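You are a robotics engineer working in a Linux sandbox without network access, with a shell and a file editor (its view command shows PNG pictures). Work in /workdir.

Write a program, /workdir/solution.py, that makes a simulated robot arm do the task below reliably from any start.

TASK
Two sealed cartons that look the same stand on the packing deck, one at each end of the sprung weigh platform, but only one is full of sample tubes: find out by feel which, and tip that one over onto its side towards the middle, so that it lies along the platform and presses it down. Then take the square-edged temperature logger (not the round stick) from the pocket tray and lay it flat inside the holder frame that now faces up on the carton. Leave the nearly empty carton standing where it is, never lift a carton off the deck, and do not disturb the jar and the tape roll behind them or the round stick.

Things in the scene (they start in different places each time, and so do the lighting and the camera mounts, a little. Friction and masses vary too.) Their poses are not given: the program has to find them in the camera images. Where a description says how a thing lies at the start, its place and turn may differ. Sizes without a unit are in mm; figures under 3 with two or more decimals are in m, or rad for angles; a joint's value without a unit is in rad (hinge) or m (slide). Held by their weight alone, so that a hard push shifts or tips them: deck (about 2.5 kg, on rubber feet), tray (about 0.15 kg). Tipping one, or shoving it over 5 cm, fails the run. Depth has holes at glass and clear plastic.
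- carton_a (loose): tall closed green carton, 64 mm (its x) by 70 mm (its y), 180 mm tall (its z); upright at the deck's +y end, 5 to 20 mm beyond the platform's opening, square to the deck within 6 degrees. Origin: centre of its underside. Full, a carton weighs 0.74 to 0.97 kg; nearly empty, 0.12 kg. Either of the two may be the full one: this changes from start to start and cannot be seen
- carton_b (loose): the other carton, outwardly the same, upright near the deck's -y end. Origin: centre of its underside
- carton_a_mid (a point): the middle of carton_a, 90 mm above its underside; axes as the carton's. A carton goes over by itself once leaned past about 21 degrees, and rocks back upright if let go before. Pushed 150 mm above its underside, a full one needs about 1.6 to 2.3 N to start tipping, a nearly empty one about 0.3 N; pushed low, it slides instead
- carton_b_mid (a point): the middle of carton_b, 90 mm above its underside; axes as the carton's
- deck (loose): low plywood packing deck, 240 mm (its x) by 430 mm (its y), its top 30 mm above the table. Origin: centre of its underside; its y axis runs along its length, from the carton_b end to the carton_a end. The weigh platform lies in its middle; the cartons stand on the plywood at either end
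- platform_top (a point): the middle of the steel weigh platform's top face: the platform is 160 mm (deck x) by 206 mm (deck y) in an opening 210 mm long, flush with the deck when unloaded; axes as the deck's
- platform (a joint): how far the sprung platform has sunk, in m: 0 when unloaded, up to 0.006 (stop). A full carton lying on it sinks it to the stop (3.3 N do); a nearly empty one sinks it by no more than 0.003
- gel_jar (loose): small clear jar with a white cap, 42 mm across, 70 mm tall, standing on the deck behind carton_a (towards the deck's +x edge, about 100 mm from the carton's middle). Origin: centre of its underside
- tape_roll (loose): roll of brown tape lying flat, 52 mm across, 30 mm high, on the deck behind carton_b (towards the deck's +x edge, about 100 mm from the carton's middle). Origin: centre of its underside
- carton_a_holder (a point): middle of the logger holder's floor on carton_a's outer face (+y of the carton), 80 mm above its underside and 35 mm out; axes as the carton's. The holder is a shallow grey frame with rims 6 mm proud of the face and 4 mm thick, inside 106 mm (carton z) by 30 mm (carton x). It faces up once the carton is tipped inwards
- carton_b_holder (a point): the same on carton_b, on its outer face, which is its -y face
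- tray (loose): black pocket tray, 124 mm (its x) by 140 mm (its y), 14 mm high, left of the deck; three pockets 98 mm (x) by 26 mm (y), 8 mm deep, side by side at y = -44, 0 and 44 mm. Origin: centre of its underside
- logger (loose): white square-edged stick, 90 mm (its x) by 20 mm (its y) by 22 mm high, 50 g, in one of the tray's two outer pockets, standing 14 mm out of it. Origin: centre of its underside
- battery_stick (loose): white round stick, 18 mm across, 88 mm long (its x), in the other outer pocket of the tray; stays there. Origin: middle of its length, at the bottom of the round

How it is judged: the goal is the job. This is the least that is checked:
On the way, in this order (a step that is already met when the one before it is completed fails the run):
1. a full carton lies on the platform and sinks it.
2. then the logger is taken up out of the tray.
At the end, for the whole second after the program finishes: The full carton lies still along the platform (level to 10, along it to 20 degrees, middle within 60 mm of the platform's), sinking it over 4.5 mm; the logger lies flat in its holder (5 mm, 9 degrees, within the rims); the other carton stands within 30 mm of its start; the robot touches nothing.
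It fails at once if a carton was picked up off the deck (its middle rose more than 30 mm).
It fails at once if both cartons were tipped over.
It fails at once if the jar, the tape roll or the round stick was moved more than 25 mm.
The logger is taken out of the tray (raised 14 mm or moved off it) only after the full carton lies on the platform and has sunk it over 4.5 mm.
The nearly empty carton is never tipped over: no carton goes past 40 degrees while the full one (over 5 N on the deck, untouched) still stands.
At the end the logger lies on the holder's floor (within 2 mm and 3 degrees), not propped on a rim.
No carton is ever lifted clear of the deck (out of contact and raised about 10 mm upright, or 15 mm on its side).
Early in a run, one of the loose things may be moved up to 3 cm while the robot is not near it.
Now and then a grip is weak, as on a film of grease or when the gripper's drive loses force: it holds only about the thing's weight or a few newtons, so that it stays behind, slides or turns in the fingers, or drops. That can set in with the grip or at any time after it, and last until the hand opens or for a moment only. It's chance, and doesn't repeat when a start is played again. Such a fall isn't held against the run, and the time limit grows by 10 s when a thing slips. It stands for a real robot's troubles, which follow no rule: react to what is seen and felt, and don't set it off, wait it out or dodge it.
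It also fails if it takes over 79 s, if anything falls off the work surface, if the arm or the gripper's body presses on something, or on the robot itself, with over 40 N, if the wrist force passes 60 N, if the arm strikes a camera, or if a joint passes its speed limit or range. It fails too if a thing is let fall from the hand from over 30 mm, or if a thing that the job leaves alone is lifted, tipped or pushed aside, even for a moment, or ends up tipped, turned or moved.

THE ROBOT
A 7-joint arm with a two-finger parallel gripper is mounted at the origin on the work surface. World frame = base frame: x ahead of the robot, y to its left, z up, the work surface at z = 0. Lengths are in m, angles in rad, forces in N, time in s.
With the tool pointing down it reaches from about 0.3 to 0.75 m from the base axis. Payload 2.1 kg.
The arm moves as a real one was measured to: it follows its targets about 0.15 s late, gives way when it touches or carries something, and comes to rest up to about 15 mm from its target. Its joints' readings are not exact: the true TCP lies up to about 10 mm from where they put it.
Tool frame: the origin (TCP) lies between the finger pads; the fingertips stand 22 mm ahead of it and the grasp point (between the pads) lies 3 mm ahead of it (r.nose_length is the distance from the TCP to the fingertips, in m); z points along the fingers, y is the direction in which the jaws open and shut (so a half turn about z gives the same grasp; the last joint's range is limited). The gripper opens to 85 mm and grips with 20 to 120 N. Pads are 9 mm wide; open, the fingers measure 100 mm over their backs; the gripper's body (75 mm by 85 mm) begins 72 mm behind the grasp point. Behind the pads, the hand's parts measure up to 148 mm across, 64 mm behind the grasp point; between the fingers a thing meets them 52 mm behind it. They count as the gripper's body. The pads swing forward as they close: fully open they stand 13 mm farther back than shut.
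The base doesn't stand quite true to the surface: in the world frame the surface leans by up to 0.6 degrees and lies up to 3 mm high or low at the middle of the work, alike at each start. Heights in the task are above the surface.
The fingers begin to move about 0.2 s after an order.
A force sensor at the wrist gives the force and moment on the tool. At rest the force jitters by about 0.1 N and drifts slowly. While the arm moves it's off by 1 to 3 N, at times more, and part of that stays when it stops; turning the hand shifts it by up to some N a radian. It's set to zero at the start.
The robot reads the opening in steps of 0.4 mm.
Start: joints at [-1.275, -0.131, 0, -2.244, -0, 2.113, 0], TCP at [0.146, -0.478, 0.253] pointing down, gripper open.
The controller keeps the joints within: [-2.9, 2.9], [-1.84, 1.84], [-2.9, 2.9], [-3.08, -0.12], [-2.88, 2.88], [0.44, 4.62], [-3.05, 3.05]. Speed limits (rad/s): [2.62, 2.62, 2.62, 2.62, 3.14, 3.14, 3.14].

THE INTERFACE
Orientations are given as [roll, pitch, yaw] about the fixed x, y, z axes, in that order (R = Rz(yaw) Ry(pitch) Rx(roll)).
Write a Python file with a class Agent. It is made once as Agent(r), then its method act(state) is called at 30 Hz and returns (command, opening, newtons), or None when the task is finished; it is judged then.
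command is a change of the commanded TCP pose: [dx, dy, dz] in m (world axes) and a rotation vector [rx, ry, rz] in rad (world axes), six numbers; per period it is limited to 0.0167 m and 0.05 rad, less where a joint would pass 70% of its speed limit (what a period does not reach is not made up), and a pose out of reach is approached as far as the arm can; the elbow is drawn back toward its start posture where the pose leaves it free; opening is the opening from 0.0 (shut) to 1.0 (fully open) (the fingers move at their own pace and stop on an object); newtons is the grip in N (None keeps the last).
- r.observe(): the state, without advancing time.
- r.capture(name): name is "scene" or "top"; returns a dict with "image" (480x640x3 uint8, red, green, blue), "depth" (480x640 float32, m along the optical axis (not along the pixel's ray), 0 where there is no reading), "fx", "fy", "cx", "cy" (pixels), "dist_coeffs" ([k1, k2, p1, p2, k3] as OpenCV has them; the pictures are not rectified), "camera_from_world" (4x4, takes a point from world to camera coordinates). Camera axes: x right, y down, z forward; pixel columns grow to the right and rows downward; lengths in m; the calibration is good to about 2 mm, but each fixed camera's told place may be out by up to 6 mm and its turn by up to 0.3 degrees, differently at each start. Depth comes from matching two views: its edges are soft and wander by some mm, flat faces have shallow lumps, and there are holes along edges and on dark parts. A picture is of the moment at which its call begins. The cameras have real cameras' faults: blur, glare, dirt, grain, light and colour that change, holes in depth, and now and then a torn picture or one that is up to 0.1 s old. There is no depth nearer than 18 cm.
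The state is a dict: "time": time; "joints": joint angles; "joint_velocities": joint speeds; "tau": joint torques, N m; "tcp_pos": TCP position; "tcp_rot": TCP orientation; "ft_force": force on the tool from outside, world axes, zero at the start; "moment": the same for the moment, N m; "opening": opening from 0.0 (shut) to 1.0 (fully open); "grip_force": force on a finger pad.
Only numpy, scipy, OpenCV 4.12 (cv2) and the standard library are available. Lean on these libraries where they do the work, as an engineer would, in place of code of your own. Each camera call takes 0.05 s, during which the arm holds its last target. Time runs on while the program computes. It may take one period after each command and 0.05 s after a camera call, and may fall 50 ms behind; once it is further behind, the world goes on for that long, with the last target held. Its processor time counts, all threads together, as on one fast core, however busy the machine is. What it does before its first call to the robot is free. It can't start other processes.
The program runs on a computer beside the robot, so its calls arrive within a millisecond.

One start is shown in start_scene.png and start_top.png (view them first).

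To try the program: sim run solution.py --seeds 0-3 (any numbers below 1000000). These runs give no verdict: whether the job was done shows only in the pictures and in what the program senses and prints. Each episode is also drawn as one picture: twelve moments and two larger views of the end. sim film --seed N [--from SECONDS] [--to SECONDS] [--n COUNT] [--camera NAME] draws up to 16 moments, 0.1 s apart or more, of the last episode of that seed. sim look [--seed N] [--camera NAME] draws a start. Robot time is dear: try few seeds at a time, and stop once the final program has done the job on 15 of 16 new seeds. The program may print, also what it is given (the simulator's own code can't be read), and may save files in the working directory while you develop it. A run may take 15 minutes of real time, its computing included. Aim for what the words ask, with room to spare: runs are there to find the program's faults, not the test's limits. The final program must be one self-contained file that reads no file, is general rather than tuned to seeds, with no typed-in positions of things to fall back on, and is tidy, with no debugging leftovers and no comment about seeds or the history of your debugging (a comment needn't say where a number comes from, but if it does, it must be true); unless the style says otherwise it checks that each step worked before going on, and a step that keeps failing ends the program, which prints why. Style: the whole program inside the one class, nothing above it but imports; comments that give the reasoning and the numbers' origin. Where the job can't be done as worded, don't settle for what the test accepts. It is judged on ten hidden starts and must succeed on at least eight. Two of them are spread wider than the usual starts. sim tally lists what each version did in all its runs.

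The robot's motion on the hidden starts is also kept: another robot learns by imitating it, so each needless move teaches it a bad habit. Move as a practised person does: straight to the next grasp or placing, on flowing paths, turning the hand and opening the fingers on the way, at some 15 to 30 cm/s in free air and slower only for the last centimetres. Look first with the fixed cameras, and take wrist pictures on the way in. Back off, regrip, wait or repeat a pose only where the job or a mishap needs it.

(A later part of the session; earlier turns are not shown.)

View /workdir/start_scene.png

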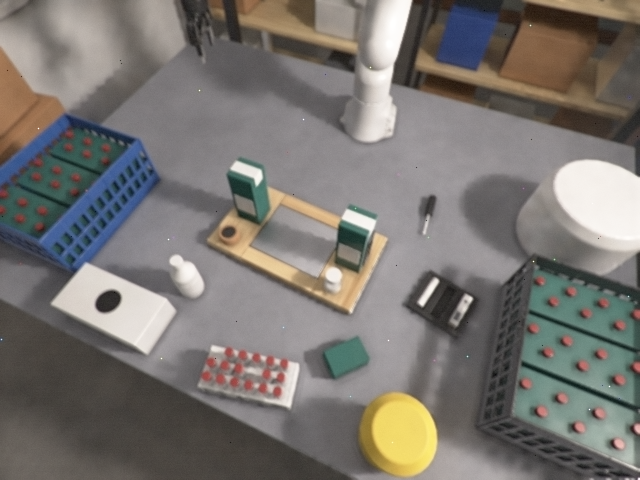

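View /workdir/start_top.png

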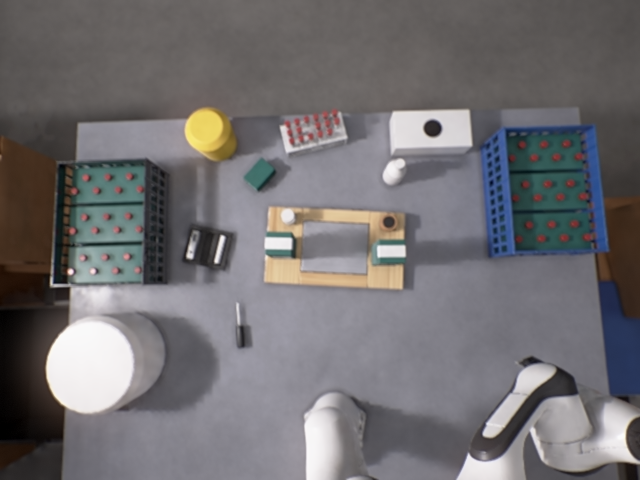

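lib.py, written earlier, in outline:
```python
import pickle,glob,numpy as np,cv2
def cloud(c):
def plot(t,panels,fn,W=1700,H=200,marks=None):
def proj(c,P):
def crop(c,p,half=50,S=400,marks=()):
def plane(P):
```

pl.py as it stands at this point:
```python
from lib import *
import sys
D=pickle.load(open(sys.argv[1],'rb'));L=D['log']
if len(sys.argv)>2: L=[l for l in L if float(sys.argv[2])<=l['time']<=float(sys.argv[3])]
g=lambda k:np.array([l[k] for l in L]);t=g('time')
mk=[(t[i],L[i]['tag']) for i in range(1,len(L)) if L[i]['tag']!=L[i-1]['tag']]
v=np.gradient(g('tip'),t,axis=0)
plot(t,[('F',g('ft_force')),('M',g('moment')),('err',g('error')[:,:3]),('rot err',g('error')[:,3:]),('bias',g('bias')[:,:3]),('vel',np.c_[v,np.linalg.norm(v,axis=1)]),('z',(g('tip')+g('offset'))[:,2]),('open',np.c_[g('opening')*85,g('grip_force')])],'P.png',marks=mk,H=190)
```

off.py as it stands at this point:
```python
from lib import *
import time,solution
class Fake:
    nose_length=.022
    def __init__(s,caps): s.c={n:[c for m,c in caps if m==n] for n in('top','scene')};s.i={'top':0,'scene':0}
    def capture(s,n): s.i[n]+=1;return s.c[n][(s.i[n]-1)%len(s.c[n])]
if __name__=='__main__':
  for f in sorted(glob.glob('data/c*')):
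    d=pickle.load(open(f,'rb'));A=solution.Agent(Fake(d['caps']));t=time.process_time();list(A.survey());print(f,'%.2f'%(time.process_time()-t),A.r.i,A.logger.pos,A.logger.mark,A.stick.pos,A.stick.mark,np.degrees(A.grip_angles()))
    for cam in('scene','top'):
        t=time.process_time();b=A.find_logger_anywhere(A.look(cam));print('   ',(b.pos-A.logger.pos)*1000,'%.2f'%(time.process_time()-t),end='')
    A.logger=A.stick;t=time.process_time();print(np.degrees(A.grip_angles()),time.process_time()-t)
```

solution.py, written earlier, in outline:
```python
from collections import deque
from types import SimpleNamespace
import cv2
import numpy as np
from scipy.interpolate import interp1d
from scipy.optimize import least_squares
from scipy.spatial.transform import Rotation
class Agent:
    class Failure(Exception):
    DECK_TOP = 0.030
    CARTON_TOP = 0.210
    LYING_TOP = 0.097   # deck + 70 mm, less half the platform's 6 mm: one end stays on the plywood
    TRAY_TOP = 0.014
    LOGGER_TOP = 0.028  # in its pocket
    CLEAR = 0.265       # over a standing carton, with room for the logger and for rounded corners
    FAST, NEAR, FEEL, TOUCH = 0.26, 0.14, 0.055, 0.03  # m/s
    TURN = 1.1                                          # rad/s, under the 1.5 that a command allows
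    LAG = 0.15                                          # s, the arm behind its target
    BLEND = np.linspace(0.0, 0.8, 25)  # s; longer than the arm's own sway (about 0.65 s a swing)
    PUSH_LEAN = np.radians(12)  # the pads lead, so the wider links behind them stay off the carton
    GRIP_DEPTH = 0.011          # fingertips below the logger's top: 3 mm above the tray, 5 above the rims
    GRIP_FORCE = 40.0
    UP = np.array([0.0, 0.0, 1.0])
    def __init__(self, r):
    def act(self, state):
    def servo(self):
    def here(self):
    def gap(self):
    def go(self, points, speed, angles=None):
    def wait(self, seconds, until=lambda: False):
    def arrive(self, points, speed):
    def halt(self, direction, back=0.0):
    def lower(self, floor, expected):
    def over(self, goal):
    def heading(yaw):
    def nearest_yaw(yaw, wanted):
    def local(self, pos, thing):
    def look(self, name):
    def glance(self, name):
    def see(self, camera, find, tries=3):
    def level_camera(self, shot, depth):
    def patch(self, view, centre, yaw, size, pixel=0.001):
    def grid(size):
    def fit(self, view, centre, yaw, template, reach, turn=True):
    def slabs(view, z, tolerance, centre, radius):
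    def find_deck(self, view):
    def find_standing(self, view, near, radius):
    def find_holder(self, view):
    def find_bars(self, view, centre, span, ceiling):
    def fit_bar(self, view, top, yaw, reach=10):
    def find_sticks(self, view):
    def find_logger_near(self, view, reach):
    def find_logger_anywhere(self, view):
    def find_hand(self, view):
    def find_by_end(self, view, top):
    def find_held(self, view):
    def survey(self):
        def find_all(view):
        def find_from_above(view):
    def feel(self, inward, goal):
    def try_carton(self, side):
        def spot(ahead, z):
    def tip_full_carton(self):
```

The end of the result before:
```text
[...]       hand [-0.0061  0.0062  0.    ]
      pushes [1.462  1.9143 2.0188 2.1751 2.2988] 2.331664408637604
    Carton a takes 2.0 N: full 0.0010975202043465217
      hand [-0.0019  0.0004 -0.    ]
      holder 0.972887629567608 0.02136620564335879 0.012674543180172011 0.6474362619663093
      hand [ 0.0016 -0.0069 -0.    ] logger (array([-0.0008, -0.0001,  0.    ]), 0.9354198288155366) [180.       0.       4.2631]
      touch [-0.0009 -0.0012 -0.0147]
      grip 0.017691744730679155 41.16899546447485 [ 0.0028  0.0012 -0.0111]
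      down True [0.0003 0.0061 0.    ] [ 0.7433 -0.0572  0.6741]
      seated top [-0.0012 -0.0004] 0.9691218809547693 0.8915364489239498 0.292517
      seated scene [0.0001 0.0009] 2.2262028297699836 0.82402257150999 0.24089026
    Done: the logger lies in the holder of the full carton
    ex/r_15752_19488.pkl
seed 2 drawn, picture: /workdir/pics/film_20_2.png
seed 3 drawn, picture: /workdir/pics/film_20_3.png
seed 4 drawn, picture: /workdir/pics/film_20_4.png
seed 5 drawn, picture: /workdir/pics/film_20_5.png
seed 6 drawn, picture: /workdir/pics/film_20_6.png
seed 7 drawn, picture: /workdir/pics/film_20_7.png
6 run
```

```bash
cd /workdir; ls -tr ex/r_157* ; cat > cv2_.py <<'E'
from lib import *
import sys
from scipy.spatial.transform import Rotation as Ro
F=['15731_15330','15717_15331','15727_15332','15711_15333','15746_18629','15752_19488']
def load(f):
    D=pickle.load(open('ex/r_%s.pkl'%f,'rb'))
    for c in D['caps']:
        c['sh']=dict(c['shot'],camera_from_world=np.linalg.inv(D['poses'][c['name']]));st=c['state'];c['R']=Ro.from_euler('xyz',st['tcp_rot'])
        c['tip']=st['tcp_pos']+c['R'].apply([0,0,.022]);c['here']=c['tip']+c['offset']
    return D
if __name__=='__main__':
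  rows=[]
  for f in F:
    D=load(f);tk=[c for c in D['caps'] if c['name']=='scene' and 'take' in c['where']];ly=[c for c in D['caps'] if 'lay' in c['where']];se=[c for c in D['caps'] if 'seated' in c['where']]
    r=[]
    for c in (tk[1],tk[2],ly[0],ly[2],ly[-1],se[0]):
        im=crop(c['sh'],c['here']-[0,0,.08*(c is se[0])],36,320,[c['here']]);cv2.putText(im,'%.1f h=%.0f'%(c['state']['time'],1000*(c['here'][2]-.108)),(2,14),0,.5,(0,255,255));r.append(im)
    rows.append(np.hstack(r))
  cv2.imwrite('C.png',np.vstack(rows))
E
python3 cv2_.py; python3 pl.py ex/r_15727_15332.pkl 0 20
```

View /workdir/C.png

View /workdir/P.png

```text
ex/r_15711_15333.pkl
ex/r_15717_15331.pkl
ex/r_15727_15332.pkl
ex/r_15731_15330.pkl
ex/r_15746_18629.pkl
ex/r_15752_19488.pkl
```

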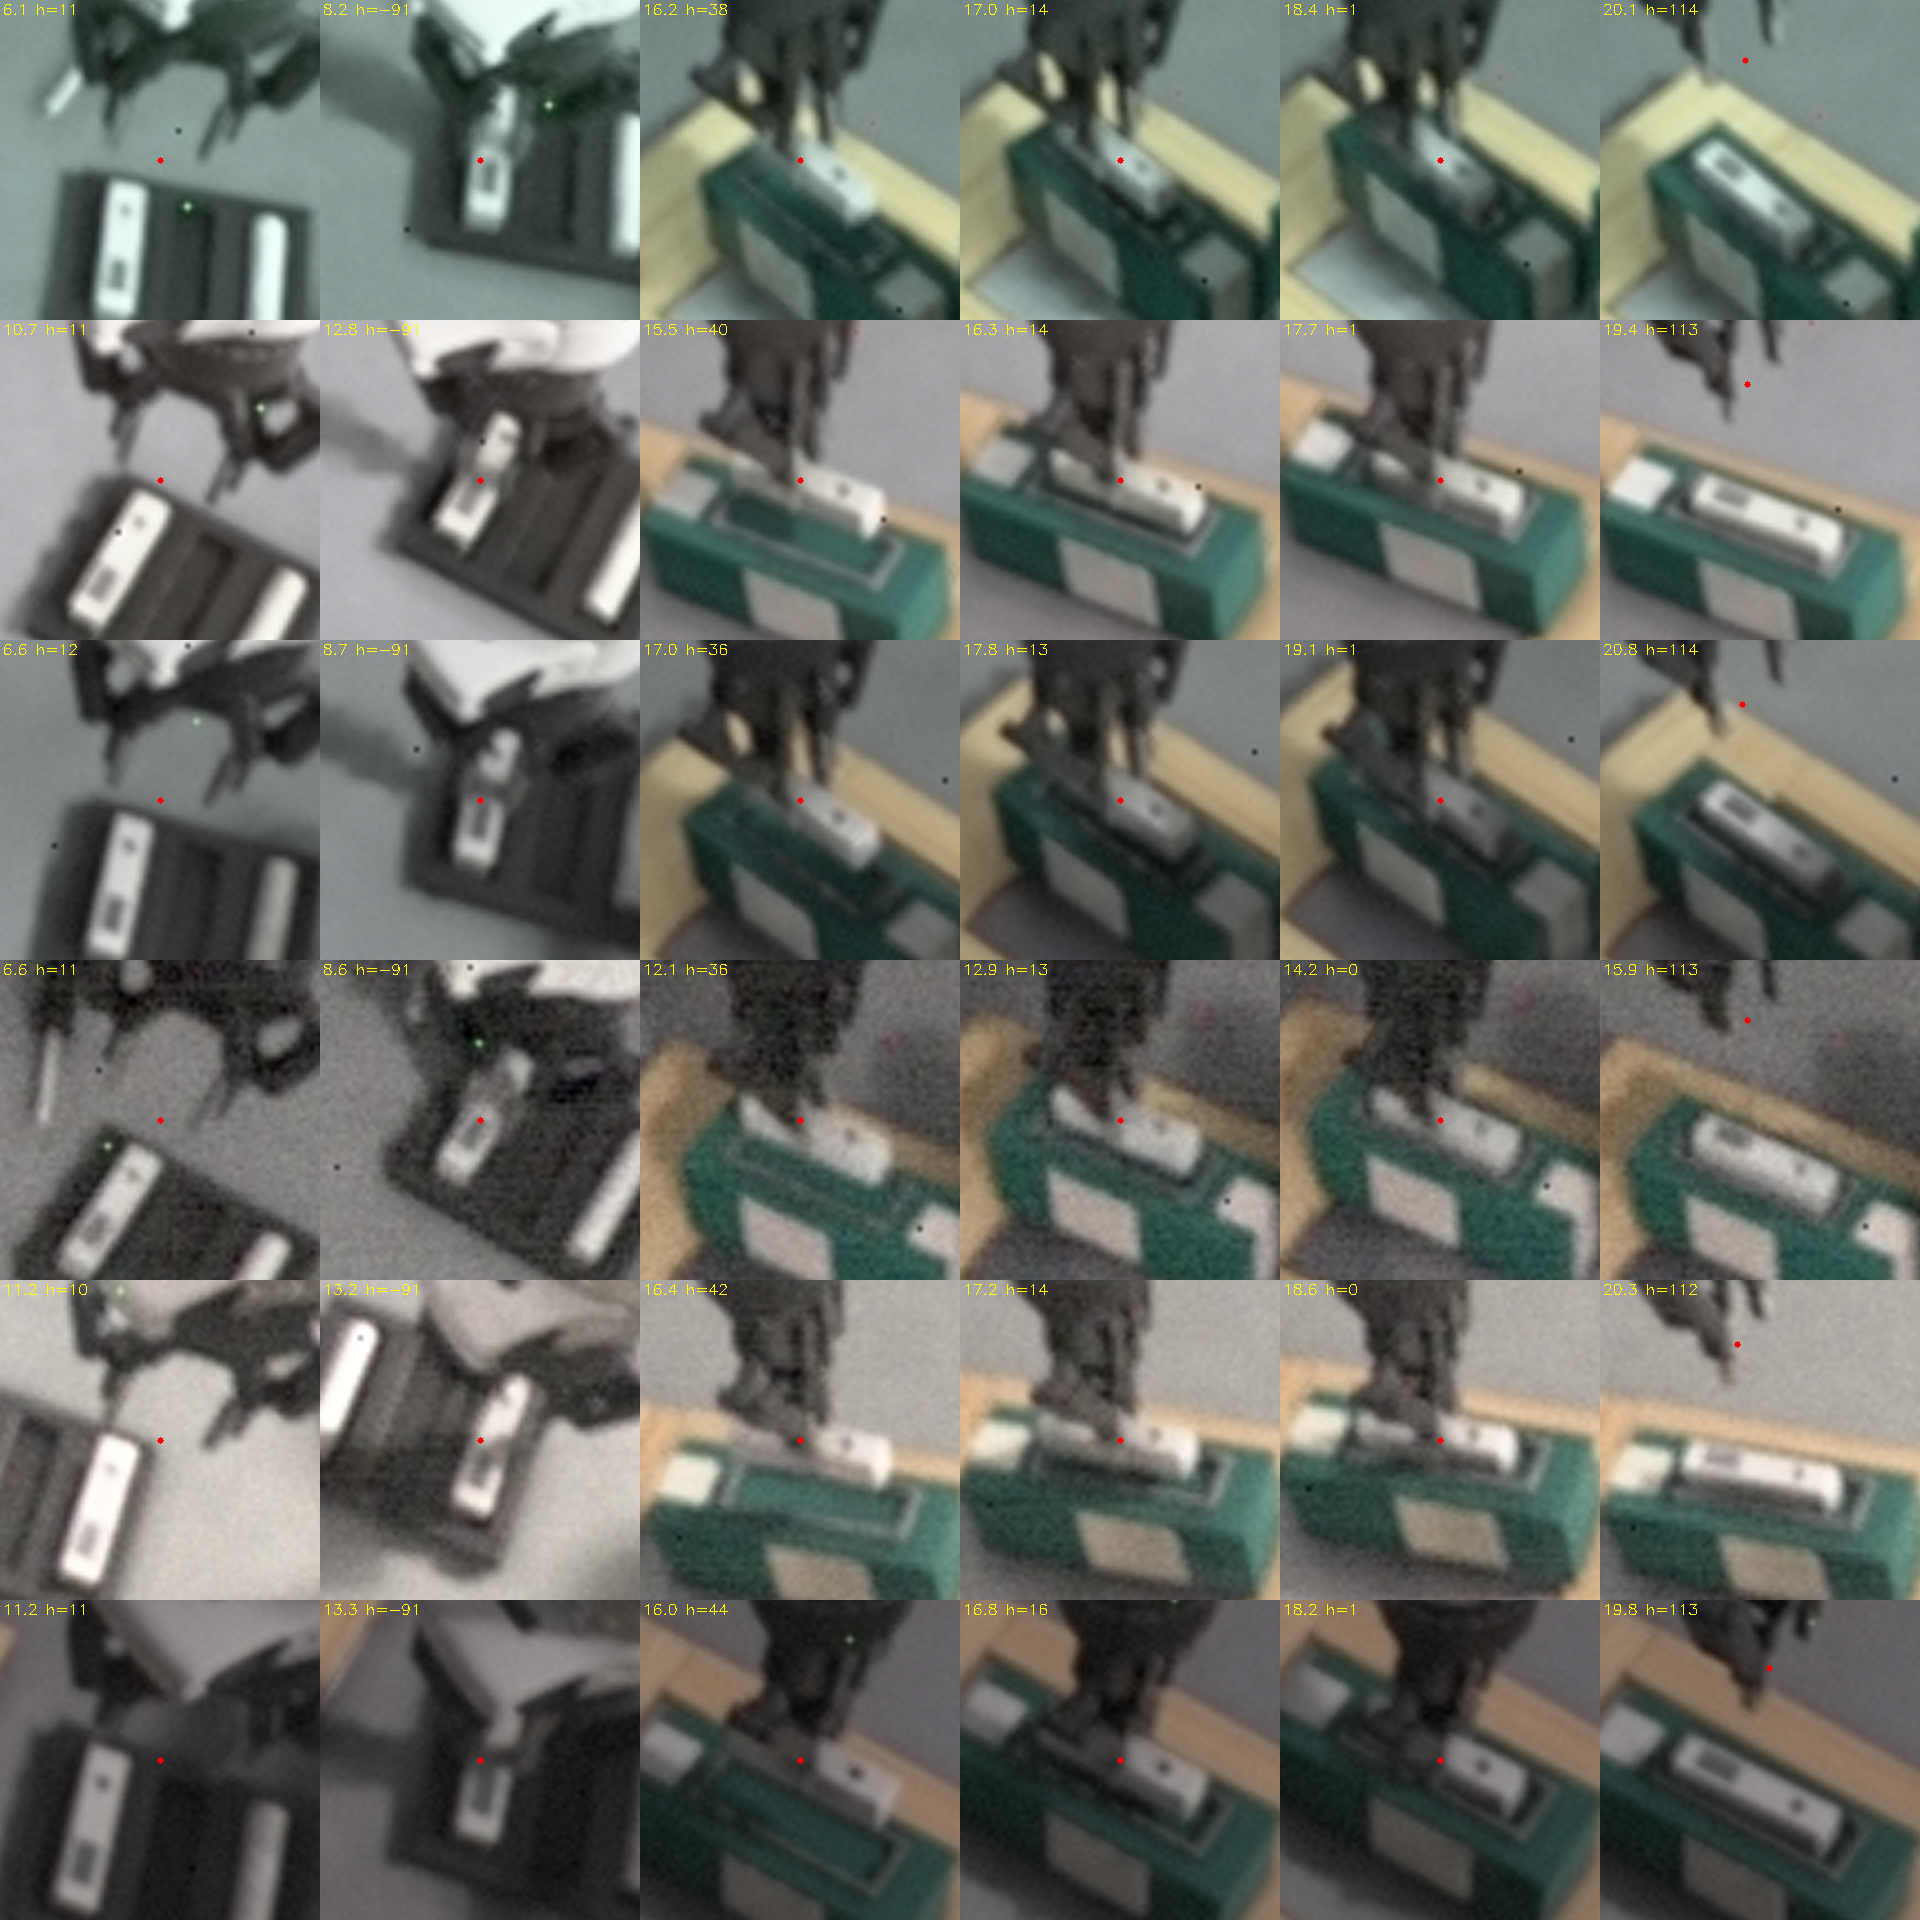

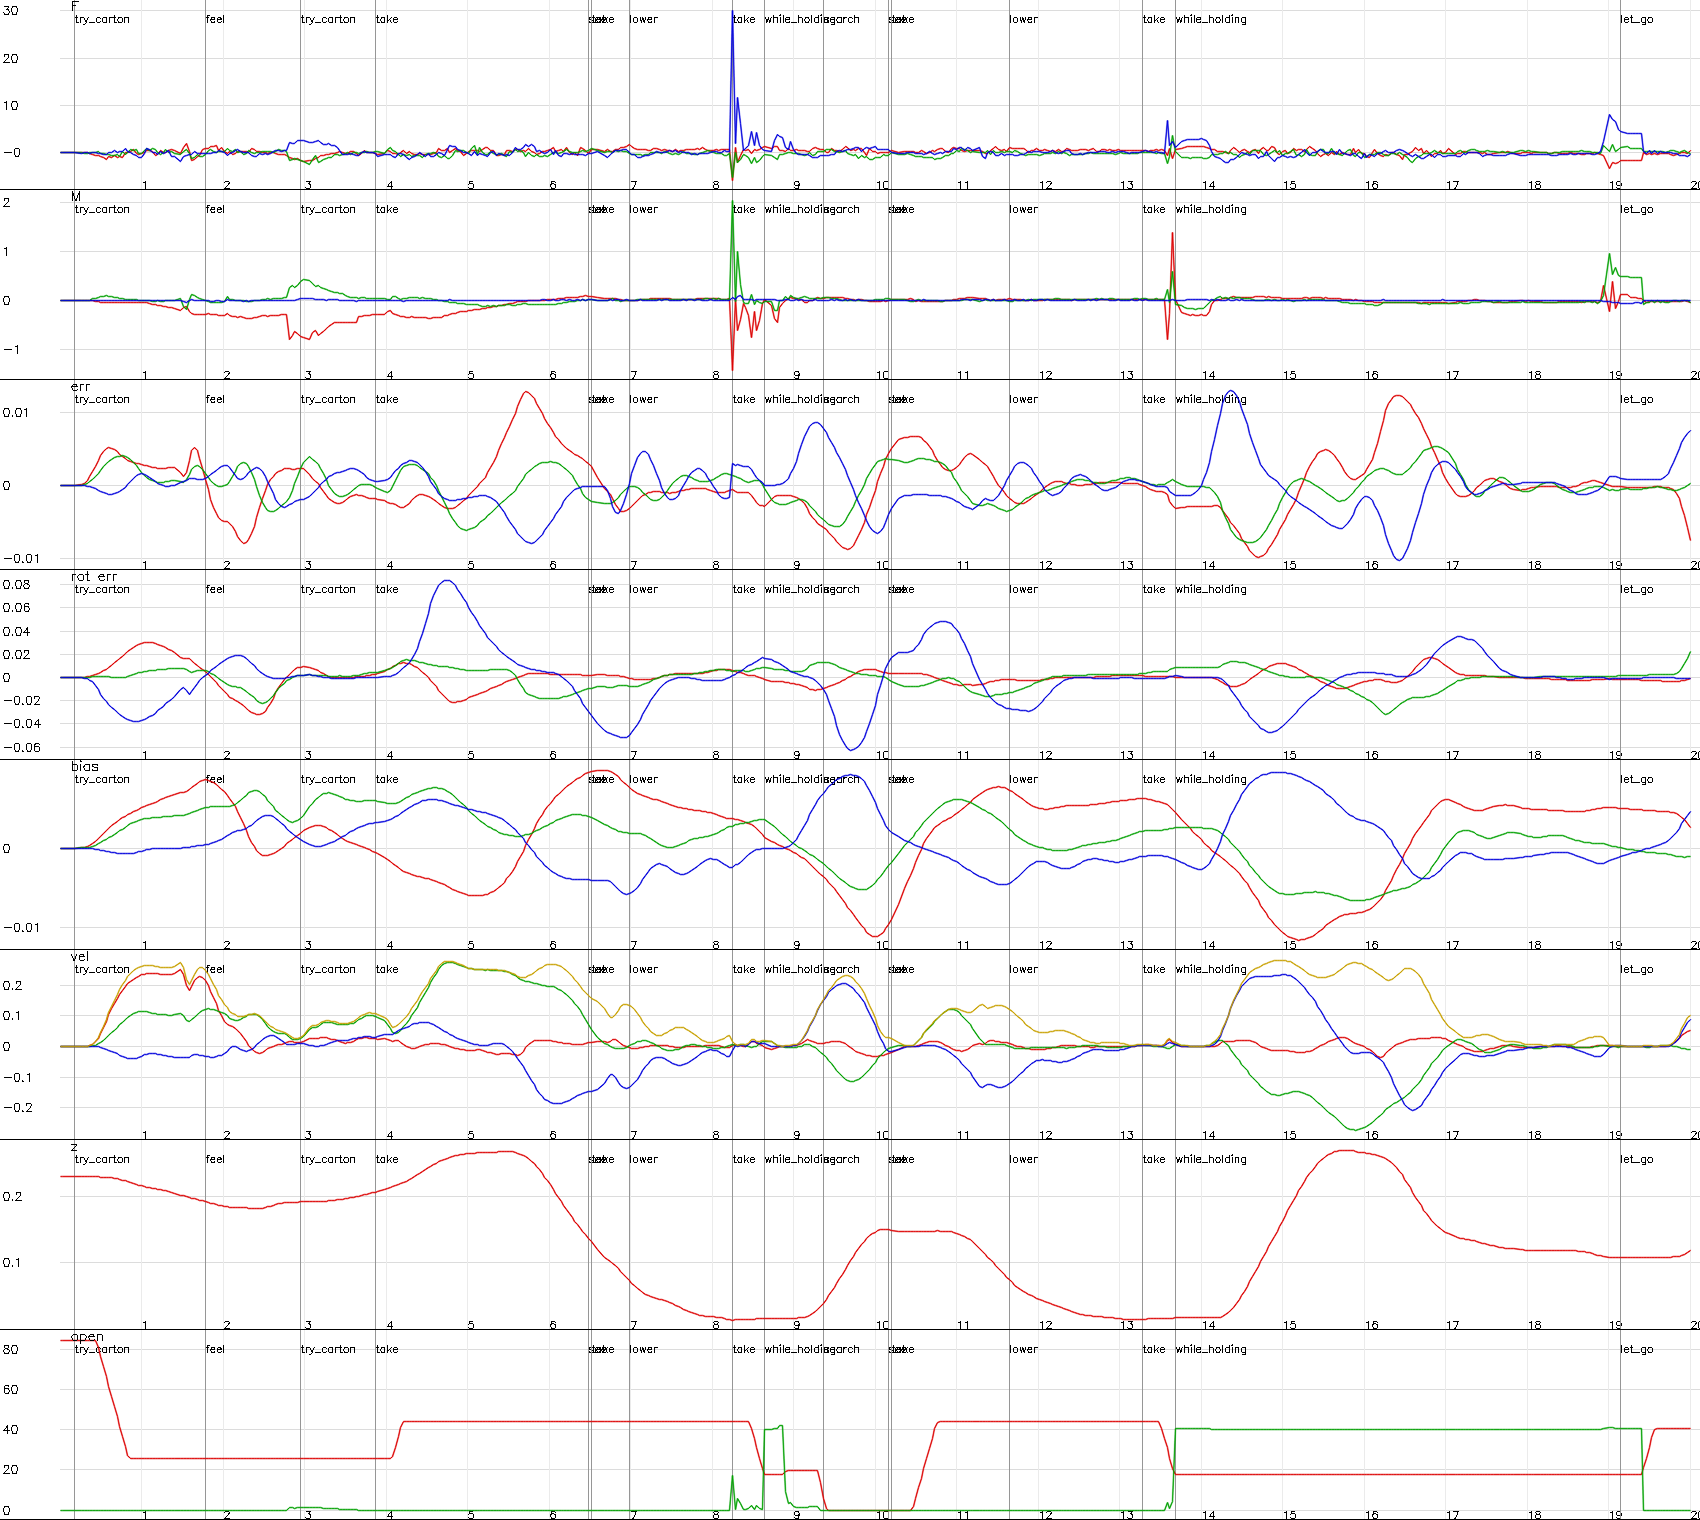

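```bash
cd /workdir; cat > ev.py <<'E'
from cv2_ import *
import solution
from off import Fake
from types import SimpleNamespace as NS
def agent(D):
    A=solution.Agent(Fake([]))
    for k,v in D['attrs'].items(): setattr(A,k,v)
    for n in('top','scene'):
        c=[c for c in D['caps'] if c['name']==n][0];A.r.capture=lambda n:c['shot'];A.look(n);A.cameras[n].pose=D['poses'][n]
    return A
def view(A,c):
    A.r.capture=lambda n:c['shot'];A.tip=c['tip'];A.rot=c['R'];A.offset=c['offset'].copy();A.state=c['state'];return A.look(c['name'])
if __name__=='__main__':
  acc=[]
  for f in F:
    D=load(f);A=agent(D);v=view(A,D['caps'][0]);lg,st=A.find_sticks(v)
    w=A.patch(v,lg.pos,A.nearest_yaw(lg.yaw,0),(440,160),.00025)[0];acc.append(w/np.percentile(w,90))
    tk=[c for c in D['caps'] if c['name']=='scene' and 'take' in c['where']]
    x,y=A.grid((44,36));T=1.*((abs(y)<10)&(x<17))+.7*((abs(y)<10)&(x>=17));T[(abs(x+6)<10)&(abs(y)<5)]=.45
    c=tk[2];v=view(A,c);yaw=c['R'].as_euler('xyz')[2];u=A.heading(yaw);n=A.heading(yaw+np.pi/2)
    e=A.fit(v,np.r_[A.here[:2],.028]+.028*u,yaw,T,15,turn=True);true=e.pos-.028*u-A.tip
    s2=A.fit_bar(v,st.pos,st.yaw);s3=A.fit_bar(view(A,D['caps'][-1]),st.pos,st.yaw)
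    c=tk[1];v=view(A,c);prior=c['offset'];circ=prior+A.find_hand(v)
    Q=A.rot.apply(v.points.reshape(-1,3)-A.here,inverse=True);out=[]
    for lo,hi in((.03,.06),(.06,.1),(.03,.1)):
        q=Q[(abs(Q[:,0])<.03)&(abs(Q[:,1])<.095)&(-Q[:,2]>lo)&(-Q[:,2]<hi)]
        out+=[prior@n-np.percentile(q[:,1],[5,95]).mean(),prior@n-np.percentile(q[:,1],[20,80]).mean()]
    print(f,'true',np.array([true@u,true@n])*1000,'m%.2f'%e.match,'prior err',np.array([(prior-true)@u,(prior-true)@n])*1000,'circ',np.array([(circ-true)@u,(circ-true)@n])*1000,'sym',((np.array(out)-true@n)*1000).round(1),'stick',((s2.pos-st.pos)[:2]*1000).round(1),((s3.pos-st.pos)[:2]*1000).round(1))
  m=np.mean(acc,0);print(m[76:84].mean(0)[::8].round(2));print(m[:,300:320].mean(1)[::8].round(2))
  cv2.imwrite('O.png',np.uint8(np.clip(np.vstack(acc+[m])*220,0,255)))
E
python3 ev.py
```

```text
15731_15330 true [-2.1175  5.8565] m0.95 prior err [5.5529 3.4948] circ [ 3.3634 -4.8634] sym [8.  0.4 2.1 7.1 3.4 6.9] stick [-0.4  1.2] [-1.9 15. ]
15717_15331 true [-9.0543  2.1   ] m0.84 prior err [ 2.7339 -2.8874] circ [ 2.2162 -2.5179] sym [-5.5 -3.1  0.3  1.4 -0.6  0.3] stick [0.6 2.3] [0.4 2.4]
15727_15332 true [-10.6562   5.1586] m0.90 prior err [4.3667 1.2619] circ [ 1.1641 -2.5269] sym [11.   7.6 -0.6  5.2  1.7  6. ] stick [2.4 5.5] [ 1.7 13. ]
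15711_15333 true [-8.0432  0.2766] m0.95 prior err [7.7455 8.0791] circ [ 2.7167 -2.1949] sym [-1.3  5.3  1.5  0.6  0.7  6.4] stick [1.5 0.1] [ 1.3 -0.1]
15746_18629 true [-2.5198  2.4797] m0.83 prior err [0.9364 3.761 ] circ [ 1.044  -4.9308] sym [ 4.9  2.7 -1.   2.9  0.4  3.7] stick [-0.9  4.2] [ 0.3 11.9]
15752_19488 true [-6.8667  4.4777] m0.89 prior err [-0.7036  2.603 ] circ [ 0.4822 -4.4113] sym [3.6 1.9 3.6 6.3 3.8 6.1] stick [6.3 4.3] [-1.  10.1]
[0.54 0.47 0.42 0.43 0.56 0.74 0.89 0.97 1.01 1.03 1.02 0.99 0.94 0.86 0.8  0.78 0.82 0.9  0.97 1.01 1.02 1.03 1.03 1.03 1.03 1.03 1.03 1.03 1.03
 1.02 1.   0.95 0.87 0.77 0.69 0.64 0.61 0.6  0.61 0.61 0.61 0.62 0.66 0.74 0.84 0.94 1.   1.02 1.01 0.94 0.81 0.67 0.53 0.43 0.37]
[0.2  0.19 0.23 0.38 0.57 0.72 0.77 0.72 0.64 0.6  0.61 0.71 0.83 0.89 0.86 0.66 0.45 0.32 0.28 0.28]
```

```bash
cd /workdir; cat > ev2.py <<'E'
from cv2_ import *
for f in F:
    D=load(f);L=D['log'];g=lambda k:np.array([l[k] for l in L]);t=g('time');p=g('tip');tag=g('tag');gf=g('grip_force')
    i0=np.argmax((gf>.5)&(p[:,2]<.03));r=np.r_[p[i0,:2]/np.linalg.norm(p[i0,:2]),0];B=np.array([r,np.cross([0,0,1],r),[0,0,1]])
    print(f,p[i0])
    if f in F[3:5]:
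      for i in range(i0-2,i0+44,2): print('  %.2f'%(t[i]-t[i0]),(B@(p[i]-p[i0])*1000).round(1),'bias',(B@L[i]['bias'][:3]*1000).round(1),(B@L[i]['bias'][3:]).round(3),'err',(B@L[i]['error'][:3]*1000).round(1),'F',(B@L[i]['ft_force']).round(1),round(gf[i],1),round(L[i]['opening']*85),L[i]['joint_velocities'].round(2))
E
python3 ev2.py
cat > ev3.py <<'E'
from ev import *
def slope(v,p,yaw,A):
    ray=p-v.cam.pose[:3,3];return np.array([ray@A.heading(yaw),ray@A.heading(yaw+np.pi/2)])/ray[2]
def hp(a,s): return cv2.GaussianBlur(a,(0,0),1.5)-cv2.GaussianBlur(a,(0,0),s)
def holder_scene(A,v):
    H=A.holder;s=slope(v,H.middle,H.yaw,A);x,y=A.grid((172,56));f=lambda h:(-A.side*(x+h*s[0]),y+h*s[1])
    X,Y=f(-2.5);T=1.*((X>58)&(abs(Y)<16))
    for h in(1,3,6):
        X,Y=f(h);T[(abs(X+10)<57)&(abs(Y)<19)&~((abs(X+10)<53)&(abs(Y)<15))]=.2+.03*h
    e=A.fit(v,H.middle,H.yaw,T,12,turn=False);return e.pos-H.middle,e.match
def held(A,v,top,yaw,sd=.7,sig=6,dot=.0,dbg=None):
    s=slope(v,top,yaw,A);x,y=A.grid((160,120));T=np.where(y*np.sign(s[1])>0,.15,.35).astype(np.float32)
    for h in np.arange(22,-1,-2): T[(abs(x-h*s[0])<45)&(abs(y-h*s[1])<10)]=sd if h else 1
    T[np.hypot(x-25,y)<3]=dot
    w=A.patch(v,top,yaw,(160,120))[0];Tf=hp(cv2.GaussianBlur(np.float32(T),(0,0),2),sig);wf=hp(np.sqrt(w),sig)
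    r0,r1=60-15+int(min(0,22*s[1])),60+15+int(max(0,22*s[1]));c0,c1=80+15,80+52+int(max(0,22*s[0]));R=12
    M=cv2.matchTemplate(wf[r0-R:r1+R,c0-R:c1+R],Tf[r0:r1,c0:c1],cv2.TM_CCOEFF_NORMED);_,m,_,(a,b)=cv2.minMaxLoc(M)
    if dbg is not None: dbg.append(np.hstack([w/w.max()*255,np.roll(T,(b-R,a-R),(0,1))*255,128+wf*70]))
    return top+(a-R)*.001*A.heading(yaw)+(b-R)*.001*A.heading(yaw+np.pi/2),m
if __name__=='__main__':
  dbg=[]
  for f in F:
    D=load(f);A=agent(D);H=A.holder;ly=[c for c in D['caps'] if 'lay' in c['where']]
    tk=[c for c in D['caps'] if c['name']=='scene' and 'take' in c['where']]
    sh=[holder_scene(A,view(A,c)) for c in tk[1:3]];print(f,'holder shift',[((A.local(H.pos+a,H)*1000).round(1),round(m,2)) for a,m in sh]);sh=sh[0][0]
    true=A.fit_bar(view(A,D['caps'][-2]),H.pos+[0,0,.022],H.yaw,20).pos-ly[-1]['tip'];grip=tk[-1]['here'][2]-.028
    o=[]
    for c in ly[:5]:
        v=view(A,c);top=A.here-[0,0,grip];p,m=held(A,v,top,H.yaw,dbg=dbg if c is ly[0] or c is ly[1] else None);o.append('%s %.2f'%((A.local(H.pos+p-sh-A.tip-true,H)*1000).round(1),m))
    print('    ',o)
  cv2.imwrite('O.png',cv2.resize(np.uint8(np.clip(np.hstack([np.vstack(dbg[::2]),np.vstack(dbg[1::2])]),0,255)),None,fx=2,fy=2))
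E
python3 ev3.py
```

View /workdir/O.png

```text
15731_15330 [0.4209 0.2458 0.0135]
15717_15331 [0.516  0.2317 0.0131]
15727_15332 [0.4881 0.2979 0.013 ]
15711_15333 [0.4125 0.2906 0.0134]
  -0.07 [-0.3 -0.   1.4] bias [ 5.8 -1.4 -2.8] [-0.008 -0.016 -0.013] err [-1.1  0.5 -1.3] F [-0.4 -0.2  0.3] 0.0 44 [ 0.1   0.07 -0.1  -0.    0.    0.07  0.  ]
  0.00 [0. 0. 0.] bias [ 5.7 -1.3 -2.9] [-0.008 -0.017 -0.013] err [-1.4  0.5  3. ] F [-2.4 -0.3 10.3] 5.0 44 [ 0.08 -0.02 -0.07  0.    0.03  0.04  0.01]
  0.07 [ 0.5 -0.   0. ] bias [ 5.3 -1.2 -2.2] [-0.007 -0.016 -0.014] err [-1.8  0.5  3. ] F [-2.6 -0.2  9.3] 4.4 44 [ 0.09  0.   -0.08 -0.    0.01  0.02  0.  ]
  0.13 [ 0.8 -0.   0.3] bias [ 4.7 -1.1 -1.5] [-0.006 -0.015 -0.014] err [-2.2  0.5  2.7] F [-0.1 -0.2  0.5] 0.0 44 [ 0.05 -0.   -0.04  0.01  0.    0.01  0.  ]
  0.20 [ 0.8 -0.1  0.3] bias [ 4.2 -0.9 -0.9] [-0.004 -0.014 -0.014] err [-2.2  0.6  2.7] F [-0.2  0.2  1.2] 0.5 44 [ 0.04  0.   -0.03  0.    0.01  0.    0.  ]
  0.27 [2.3 0.5 1.3] bias [ 3.4 -0.9 -0.4] [-0.003 -0.013 -0.015] err [-3.7  0.   1.7] F [0.2 0.9 4.4] 2.3 36 [ 0.04 -0.03 -0.03  0.01  0.02 -0.   -0.  ]
  0.33 [2.9 0.5 2.1] bias [ 2.4 -0.9 -0.1] [-0.001 -0.011 -0.016] err [-4.3 -0.1  0.9] F [0.4 1.  2.5] 1.5 26 [ 0.05 -0.02 -0.05  0.    0.05  0.02  0.  ]
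  0.40 [ 3.3 -0.1  2.8] bias [ 1.2 -0.8 -0. ] [ 0.    -0.008 -0.015] err [-4.7  0.6  0.2] F [ 0.1 -0.1  0.4] 40.9 18 [ 0.03 -0.03 -0.04 -0.01  0.06  0.02  0.  ]
  0.52 [ 2.9 -0.7  2.7] bias [-0.6 -0.3  0.1] [ 0.003 -0.004 -0.012] err [-4.3  1.1  0.3] F [-0.2 -0.3  4.1] 41.0 18 [ 0.03 -0.   -0.04 -0.    0.04  0.   -0.  ]
  0.58 [ 2.9 -0.6  2.7] bias [-1.7 -0.   0.1] [ 0.004 -0.002 -0.01 ] err [-4.3  1.1  0.3] F [-0.2 -0.5  3.8] 41.0 18 [ 0.03 -0.   -0.03  0.    0.04 -0.    0.  ]
  0.65 [ 2.9 -0.6  2.7] bias [-2.8  0.2  0.3] [ 0.005  0.001 -0.006] err [-4.3  1.1  0.6] F [-0.  -0.8  3.1] 40.9 18 [ 0.03 -0.   -0.03 -0.    0.04  0.   -0.  ]
  0.72 [ 2.8 -0.4  2.8] bias [-3.8  0.5  0.6] [ 0.005  0.003 -0.003] err [-4.2  0.9  1.6] F [ 0.1 -0.7  1.9] 40.8 18 [ 0.04 -0.01 -0.03 -0.01  0.06 -0.   -0.04]
  0.78 [ 2.4 -0.   2.9] bias [-4.7  0.6  1.3] [0.006 0.005 0.   ] err [-3.8  0.5  3.3] F [-0.3 -0.3 -0. ] 40.6 18 [ 0.04 -0.02 -0.02 -0.03  0.09 -0.   -0.09]
  0.85 [1.8 0.8 3.3] bias [-5.5  0.6  2.4] [0.006 0.007 0.003] err [-3.1 -0.3  5.8] F [-0.6 -0.3 -0.8] 40.5 18 [ 0.04 -0.05 -0.02 -0.03  0.1  -0.02 -0.11]
  0.92 [1.4 1.3 5. ] bias [-6.   0.4  3.9] [0.005 0.009 0.005] err [-2.8 -0.9  8. ] F [-0.4 -0.2 -1.1] 40.5 18 [ 0.04 -0.11 -0.02 -0.01  0.1  -0.1  -0.1 ]
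  0.98 [1.4 1.2 9.1] bias [-6.5  0.2  5.4] [0.005 0.01  0.006] err [-3.1 -1.3  9.1] F [-0.4  0.3 -1.6] 40.5 18 [ 0.03 -0.2  -0.03  0.    0.12 -0.2  -0.09]
  1.05 [ 1.4  0.1 15.7] bias [-7.   0.1  6.6] [0.005 0.011 0.006] err [-3.7 -1.3  9.1] F [-0.7  0.3 -1.4] 40.5 18 [ 0.02 -0.29 -0.04  0.    0.13 -0.29 -0.07]
  1.12 [ 1.2 -2.1 24.7] bias [-7.5 -0.1  7.6] [0.004 0.012 0.006] err [-4.7 -1.2  8.2] F [ 0.6  0.3 -1. ] 40.6 18 [ 0.01 -0.37 -0.06  0.    0.14 -0.37 -0.05]
  1.18 [ 0.6 -5.4 35.4] bias [-8.2 -0.2  8.4] [0.005 0.013 0.005] err [-5.9 -1.   6.8] F [ 0.1  1.  -1.1] 40.6 18 [ 0.   -0.43 -0.08 -0.01  0.15 -0.42 -0.02]
  1.25 [-0.9 -9.9 47.1] bias [-8.9 -0.3  9.1] [0.005 0.013 0.004] err [-6.8 -0.7  5.6] F [-0.4  0.5 -1. ] 40.6 18 [-0.   -0.48 -0.12 -0.04  0.16 -0.45 -0.  ]
  1.32 [ -3.6 -15.6  59.5] bias [-9.7 -0.3  9.6] [0.006 0.014 0.003] err [-7.2 -0.5  4.6] F [ 0.2  0.1 -1.1] 40.6 18 [-0.   -0.53 -0.16 -0.07  0.17 -0.48 -0.  ]
  1.38 [ -7.4 -22.3  72.5] bias [-10.5  -0.4  10.1] [0.007 0.014 0.   ] err [-7.  -0.3  3.7] F [-0.  -0.2 -0.3] 40.6 18 [-0.   -0.57 -0.2  -0.09  0.17 -0.49  0.  ]
  1.45 [-12.2 -30.   86. ] bias [-11.3  -0.4  10.4] [ 0.008  0.013 -0.004] err [-6.5 -0.1  2.9] F [-0.2 -0.1  0.3] 40.5 18 [-0.   -0.6  -0.24 -0.1   0.16 -0.51 -0.  ]
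15746_18629 [0.5116 0.3311 0.0132]
  -0.07 [ 0.2 -0.2  2.2] bias [ 6.1 -0.5 -2. ] [-0.    -0.015 -0.022] err [ 0.5  1.8 -1.9] F [-0.9  0.2  0.6] 0.0 44 [ 0.02  0.05 -0.03  0.    0.04  0.05 -0.  ]
  0.00 [0. 0. 0.] bias [ 6.2 -0.3 -2.3] [ 0.001 -0.015 -0.022] err [0.7 1.5 3. ] F [-3.7 -0.6 15.9] 9.9 44 [ 0.03  0.05 -0.03  0.01 -0.02  0.06  0.01]
  0.07 [0.4 0.  0.1] bias [ 6.3  0.1 -1.5] [ 0.002 -0.015 -0.022] err [0.3 1.5 2.9] F [-1.9 -0.5  8.1] 4.4 44 [ 0.03  0.   -0.04 -0.    0.02  0.01  0.  ]
  0.13 [0.9 0.2 0.4] bias [ 6.3  0.5 -0.9] [ 0.004 -0.014 -0.021] err [-0.2  1.3  2.6] F [-0.5  0.1  0. ] 0.0 44 [ 0.02  0.   -0.01  0.02  0.06 -0.    0.  ]
  0.20 [1.3 0.9 0.7] bias [ 6.1  0.7 -0.3] [ 0.004 -0.013 -0.019] err [-0.5  0.6  2.3] F [-0.4 -0.  -0.3] 0.0 44 [ 0.02 -0.   -0.01  0.01  0.06 -0.   -0.  ]
  0.27 [2.  1.  1.5] bias [5.9 0.7 0.1] [ 0.005 -0.012 -0.017] err [-1.3  0.5  1.5] F [-1.2 -0.6  1.8] 0.6 36 [ 0.02 -0.03 -0.04  0.02  0.02  0.01 -0.  ]
  0.33 [2.9 0.9 2.3] bias [5.4 0.9 0.4] [ 0.006 -0.01  -0.015] err [-2.2  0.6  0.7] F [-2.1 -0.6  4.2] 2.3 26 [ 0.02 -0.01 -0.03  0.01  0.03  0.04  0.  ]
  0.40 [3.6 0.7 3. ] bias [4.7 1.1 0.4] [ 0.006 -0.008 -0.012] err [-2.8  0.8 -0. ] F [-0.4 -0.1  0.2] 41.0 18 [ 0.01 -0.02 -0.01  0.    0.04  0.06 -0.  ]
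  0.52 [3.6 2.  3.1] bias [3.5 1.  0.4] [ 0.007 -0.005 -0.006] err [-2.9 -0.5 -0.1] F [-0.7  0.2 -0.3] 40.7 18 [ 0.03 -0.   -0.01  0.    0.02  0.    0.  ]
  0.58 [3.6 2.7 3. ] bias [2.8 0.7 0.4] [ 0.007 -0.003 -0.003] err [-2.9 -1.2  0. ] F [-0.9  0.4 -0.4] 40.8 18 [ 0.03  0.   -0.02  0.    0.01  0.   -0.  ]
  0.65 [3.6 2.9 3. ] bias [2.1 0.4 0.4] [ 0.007 -0.001  0.   ] err [-2.8 -1.4  0.4] F [-0.8  0.6  0.3] 40.8 18 [ 0.02 -0.   -0.02  0.    0.01  0.   -0.02]
  0.72 [3.6 2.8 3. ] bias [1.4 0.  0.7] [0.007 0.001 0.003] err [-2.8 -1.3  1.4] F [-1.   0.8  1.6] 40.9 18 [ 0.01 -0.   -0.01  0.    0.03  0.   -0.05]
  0.78 [3.6 2.6 3.1] bias [ 0.7 -0.2  1.3] [0.007 0.003 0.005] err [-2.9 -1.1  3.1] F [-0.6  0.4 -0.3] 40.8 18 [ 0.   -0.   -0.02 -0.    0.03 -0.   -0.07]
  0.85 [3.8 1.9 3.5] bias [ 0.  -0.4  2.4] [0.007 0.005 0.007] err [-3.1 -0.4  5.5] F [-1.   0.3 -1.1] 40.7 18 [ 0.   -0.02 -0.02  0.    0.03 -0.   -0.07]
  0.92 [4.8 1.2 5.5] bias [-0.7 -0.4  3.8] [0.006 0.007 0.008] err [-4.1  0.2  7.5] F [-0.5  0.3 -0.9] 40.7 18 [ 0.   -0.08 -0.02  0.    0.04 -0.01 -0.06]
  0.98 [5.9 0.4 9.7] bias [-1.6 -0.3  5.2] [0.006 0.01  0.008] err [-5.5  0.4  8.4] F [-0.5 -0.  -1. ] 40.7 18 [ 0.01 -0.15 -0.02  0.    0.05 -0.12 -0.03]
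  1.05 [ 6.1 -0.5 16.4] bias [-2.5 -0.3  6.4] [0.006 0.012 0.008] err [-6.6  0.1  8.2] F [-0.9  0.5 -1.1] 40.7 18 [ 0.01 -0.23 -0.03 -0.    0.06 -0.24  0.  ]
  1.12 [ 5.7 -2.2 25.3] bias [-3.4 -0.3  7.2] [0.006 0.014 0.008] err [-7.7 -0.6  6.9] F [-0.7  0.7 -1.7] 40.7 18 [ 0.01 -0.29 -0.05  0.    0.08 -0.32 -0.  ]
  1.18 [ 4.9 -5.1 35.8] bias [-4.4 -0.5  7.9] [0.006 0.015 0.006] err [-9.1 -1.2  5.1] F [-0.6  0.5 -0.8] 40.7 18 [-0.   -0.33 -0.08 -0.    0.09 -0.35 -0.  ]
  1.25 [ 3.3 -9.7 47.1] bias [-5.5 -0.6  8.3] [0.007 0.016 0.004] err [-10.6  -1.5   3.6] F [-0.6  1.3 -0.3] 40.8 18 [-0.   -0.37 -0.13 -0.05  0.12 -0.35 -0.  ]
  1.32 [  0.1 -16.1  58.5] bias [-6.8 -0.8  8.6] [0.007 0.017 0.001] err [-11.4  -1.4   2.6] F [0.2 1.  0.4] 40.8 18 [-0.   -0.42 -0.18 -0.13  0.13 -0.33 -0.  ]
  1.38 [ -4.7 -23.9  69.9] bias [-8.1 -0.9  8.9] [ 0.008  0.017 -0.004] err [-11.4  -1.1   2.1] F [-0.4  0.8 -0.3] 40.8 18 [-0.   -0.47 -0.22 -0.19  0.14 -0.32  0.03]
  1.45 [-10.9 -33.1  81.3] bias [-9.3 -1.   9.1] [ 0.008  0.017 -0.01 ] err [-10.7  -0.5   1.8] F [-0.5  1.1 -0.3] 40.8 18 [-0.03 -0.5  -0.22 -0.24  0.11 -0.31  0.16]
15752_19488 [0.5685 0.3575 0.0133]
15731_15330 holder shift [(array([1., 1.]), 0.88), (array([1., 1.]), 0.86)]
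     ['[ 1.6 -0.3] 0.67', '[ 1.6 -0. ] 0.67', '[ 1.6 -0. ] 0.63', '[ 1.6 -0. ] 0.77', '[ 1.6 -1. ] 0.59']
15717_15331 holder shift [(array([-1., -0.]), 0.92), (array([-1.,  1.]), 0.94)]
     ['[-1.3  0.4] 0.68', '[-2.9  1. ] 0.70', '[-2.9  1. ] 0.61', '[-2.9  1. ] 0.61', '[ 0.1 -0. ] 0.62']
15727_15332 holder shift [(array([ 0., -1.]), 0.92), (array([ 0., -1.]), 0.91)]
     ['[ 2.2 -2.1] 0.70', '[ 1.5 -2.6] 0.80', '[ 1.5 -1.6] 0.82', '[ 1.5 -1.6] 0.77', '[-1.5 -0.6] 0.62']
15711_15333 holder shift [(array([ 2., -1.]), 0.95), (array([ 2., -1.]), 0.95)]
     ['[-0.6 -0.1] 0.75', '[-0.5  0.5] 0.72', '[-0.5  0.5] 0.72', '[-0.5  0.5] 0.78', '[-0.5 -0.5] 0.73']
15746_18629 holder shift [(array([ 5., -1.]), 0.92), (array([ 5., -1.]), 0.92)]
     ['[-0.9 -1.9] 0.75', '[-0.8 -2.5] 0.69', '[-0.8 -1.5] 0.70', '[-0.8 -1.5] 0.69', '[-0.8 -2.5] 0.55']
15752_19488 holder shift [(array([2., 2.]), 0.93), (array([1., 2.]), 0.94)]
     ['[-1.8 -1.7] 0.74', '[-1.7 -1.1] 0.77', '[-1.7 -1.1] 0.77', '[-1.7 -1.1] 0.78', '[-2.7 -0.1] 0.67']
```

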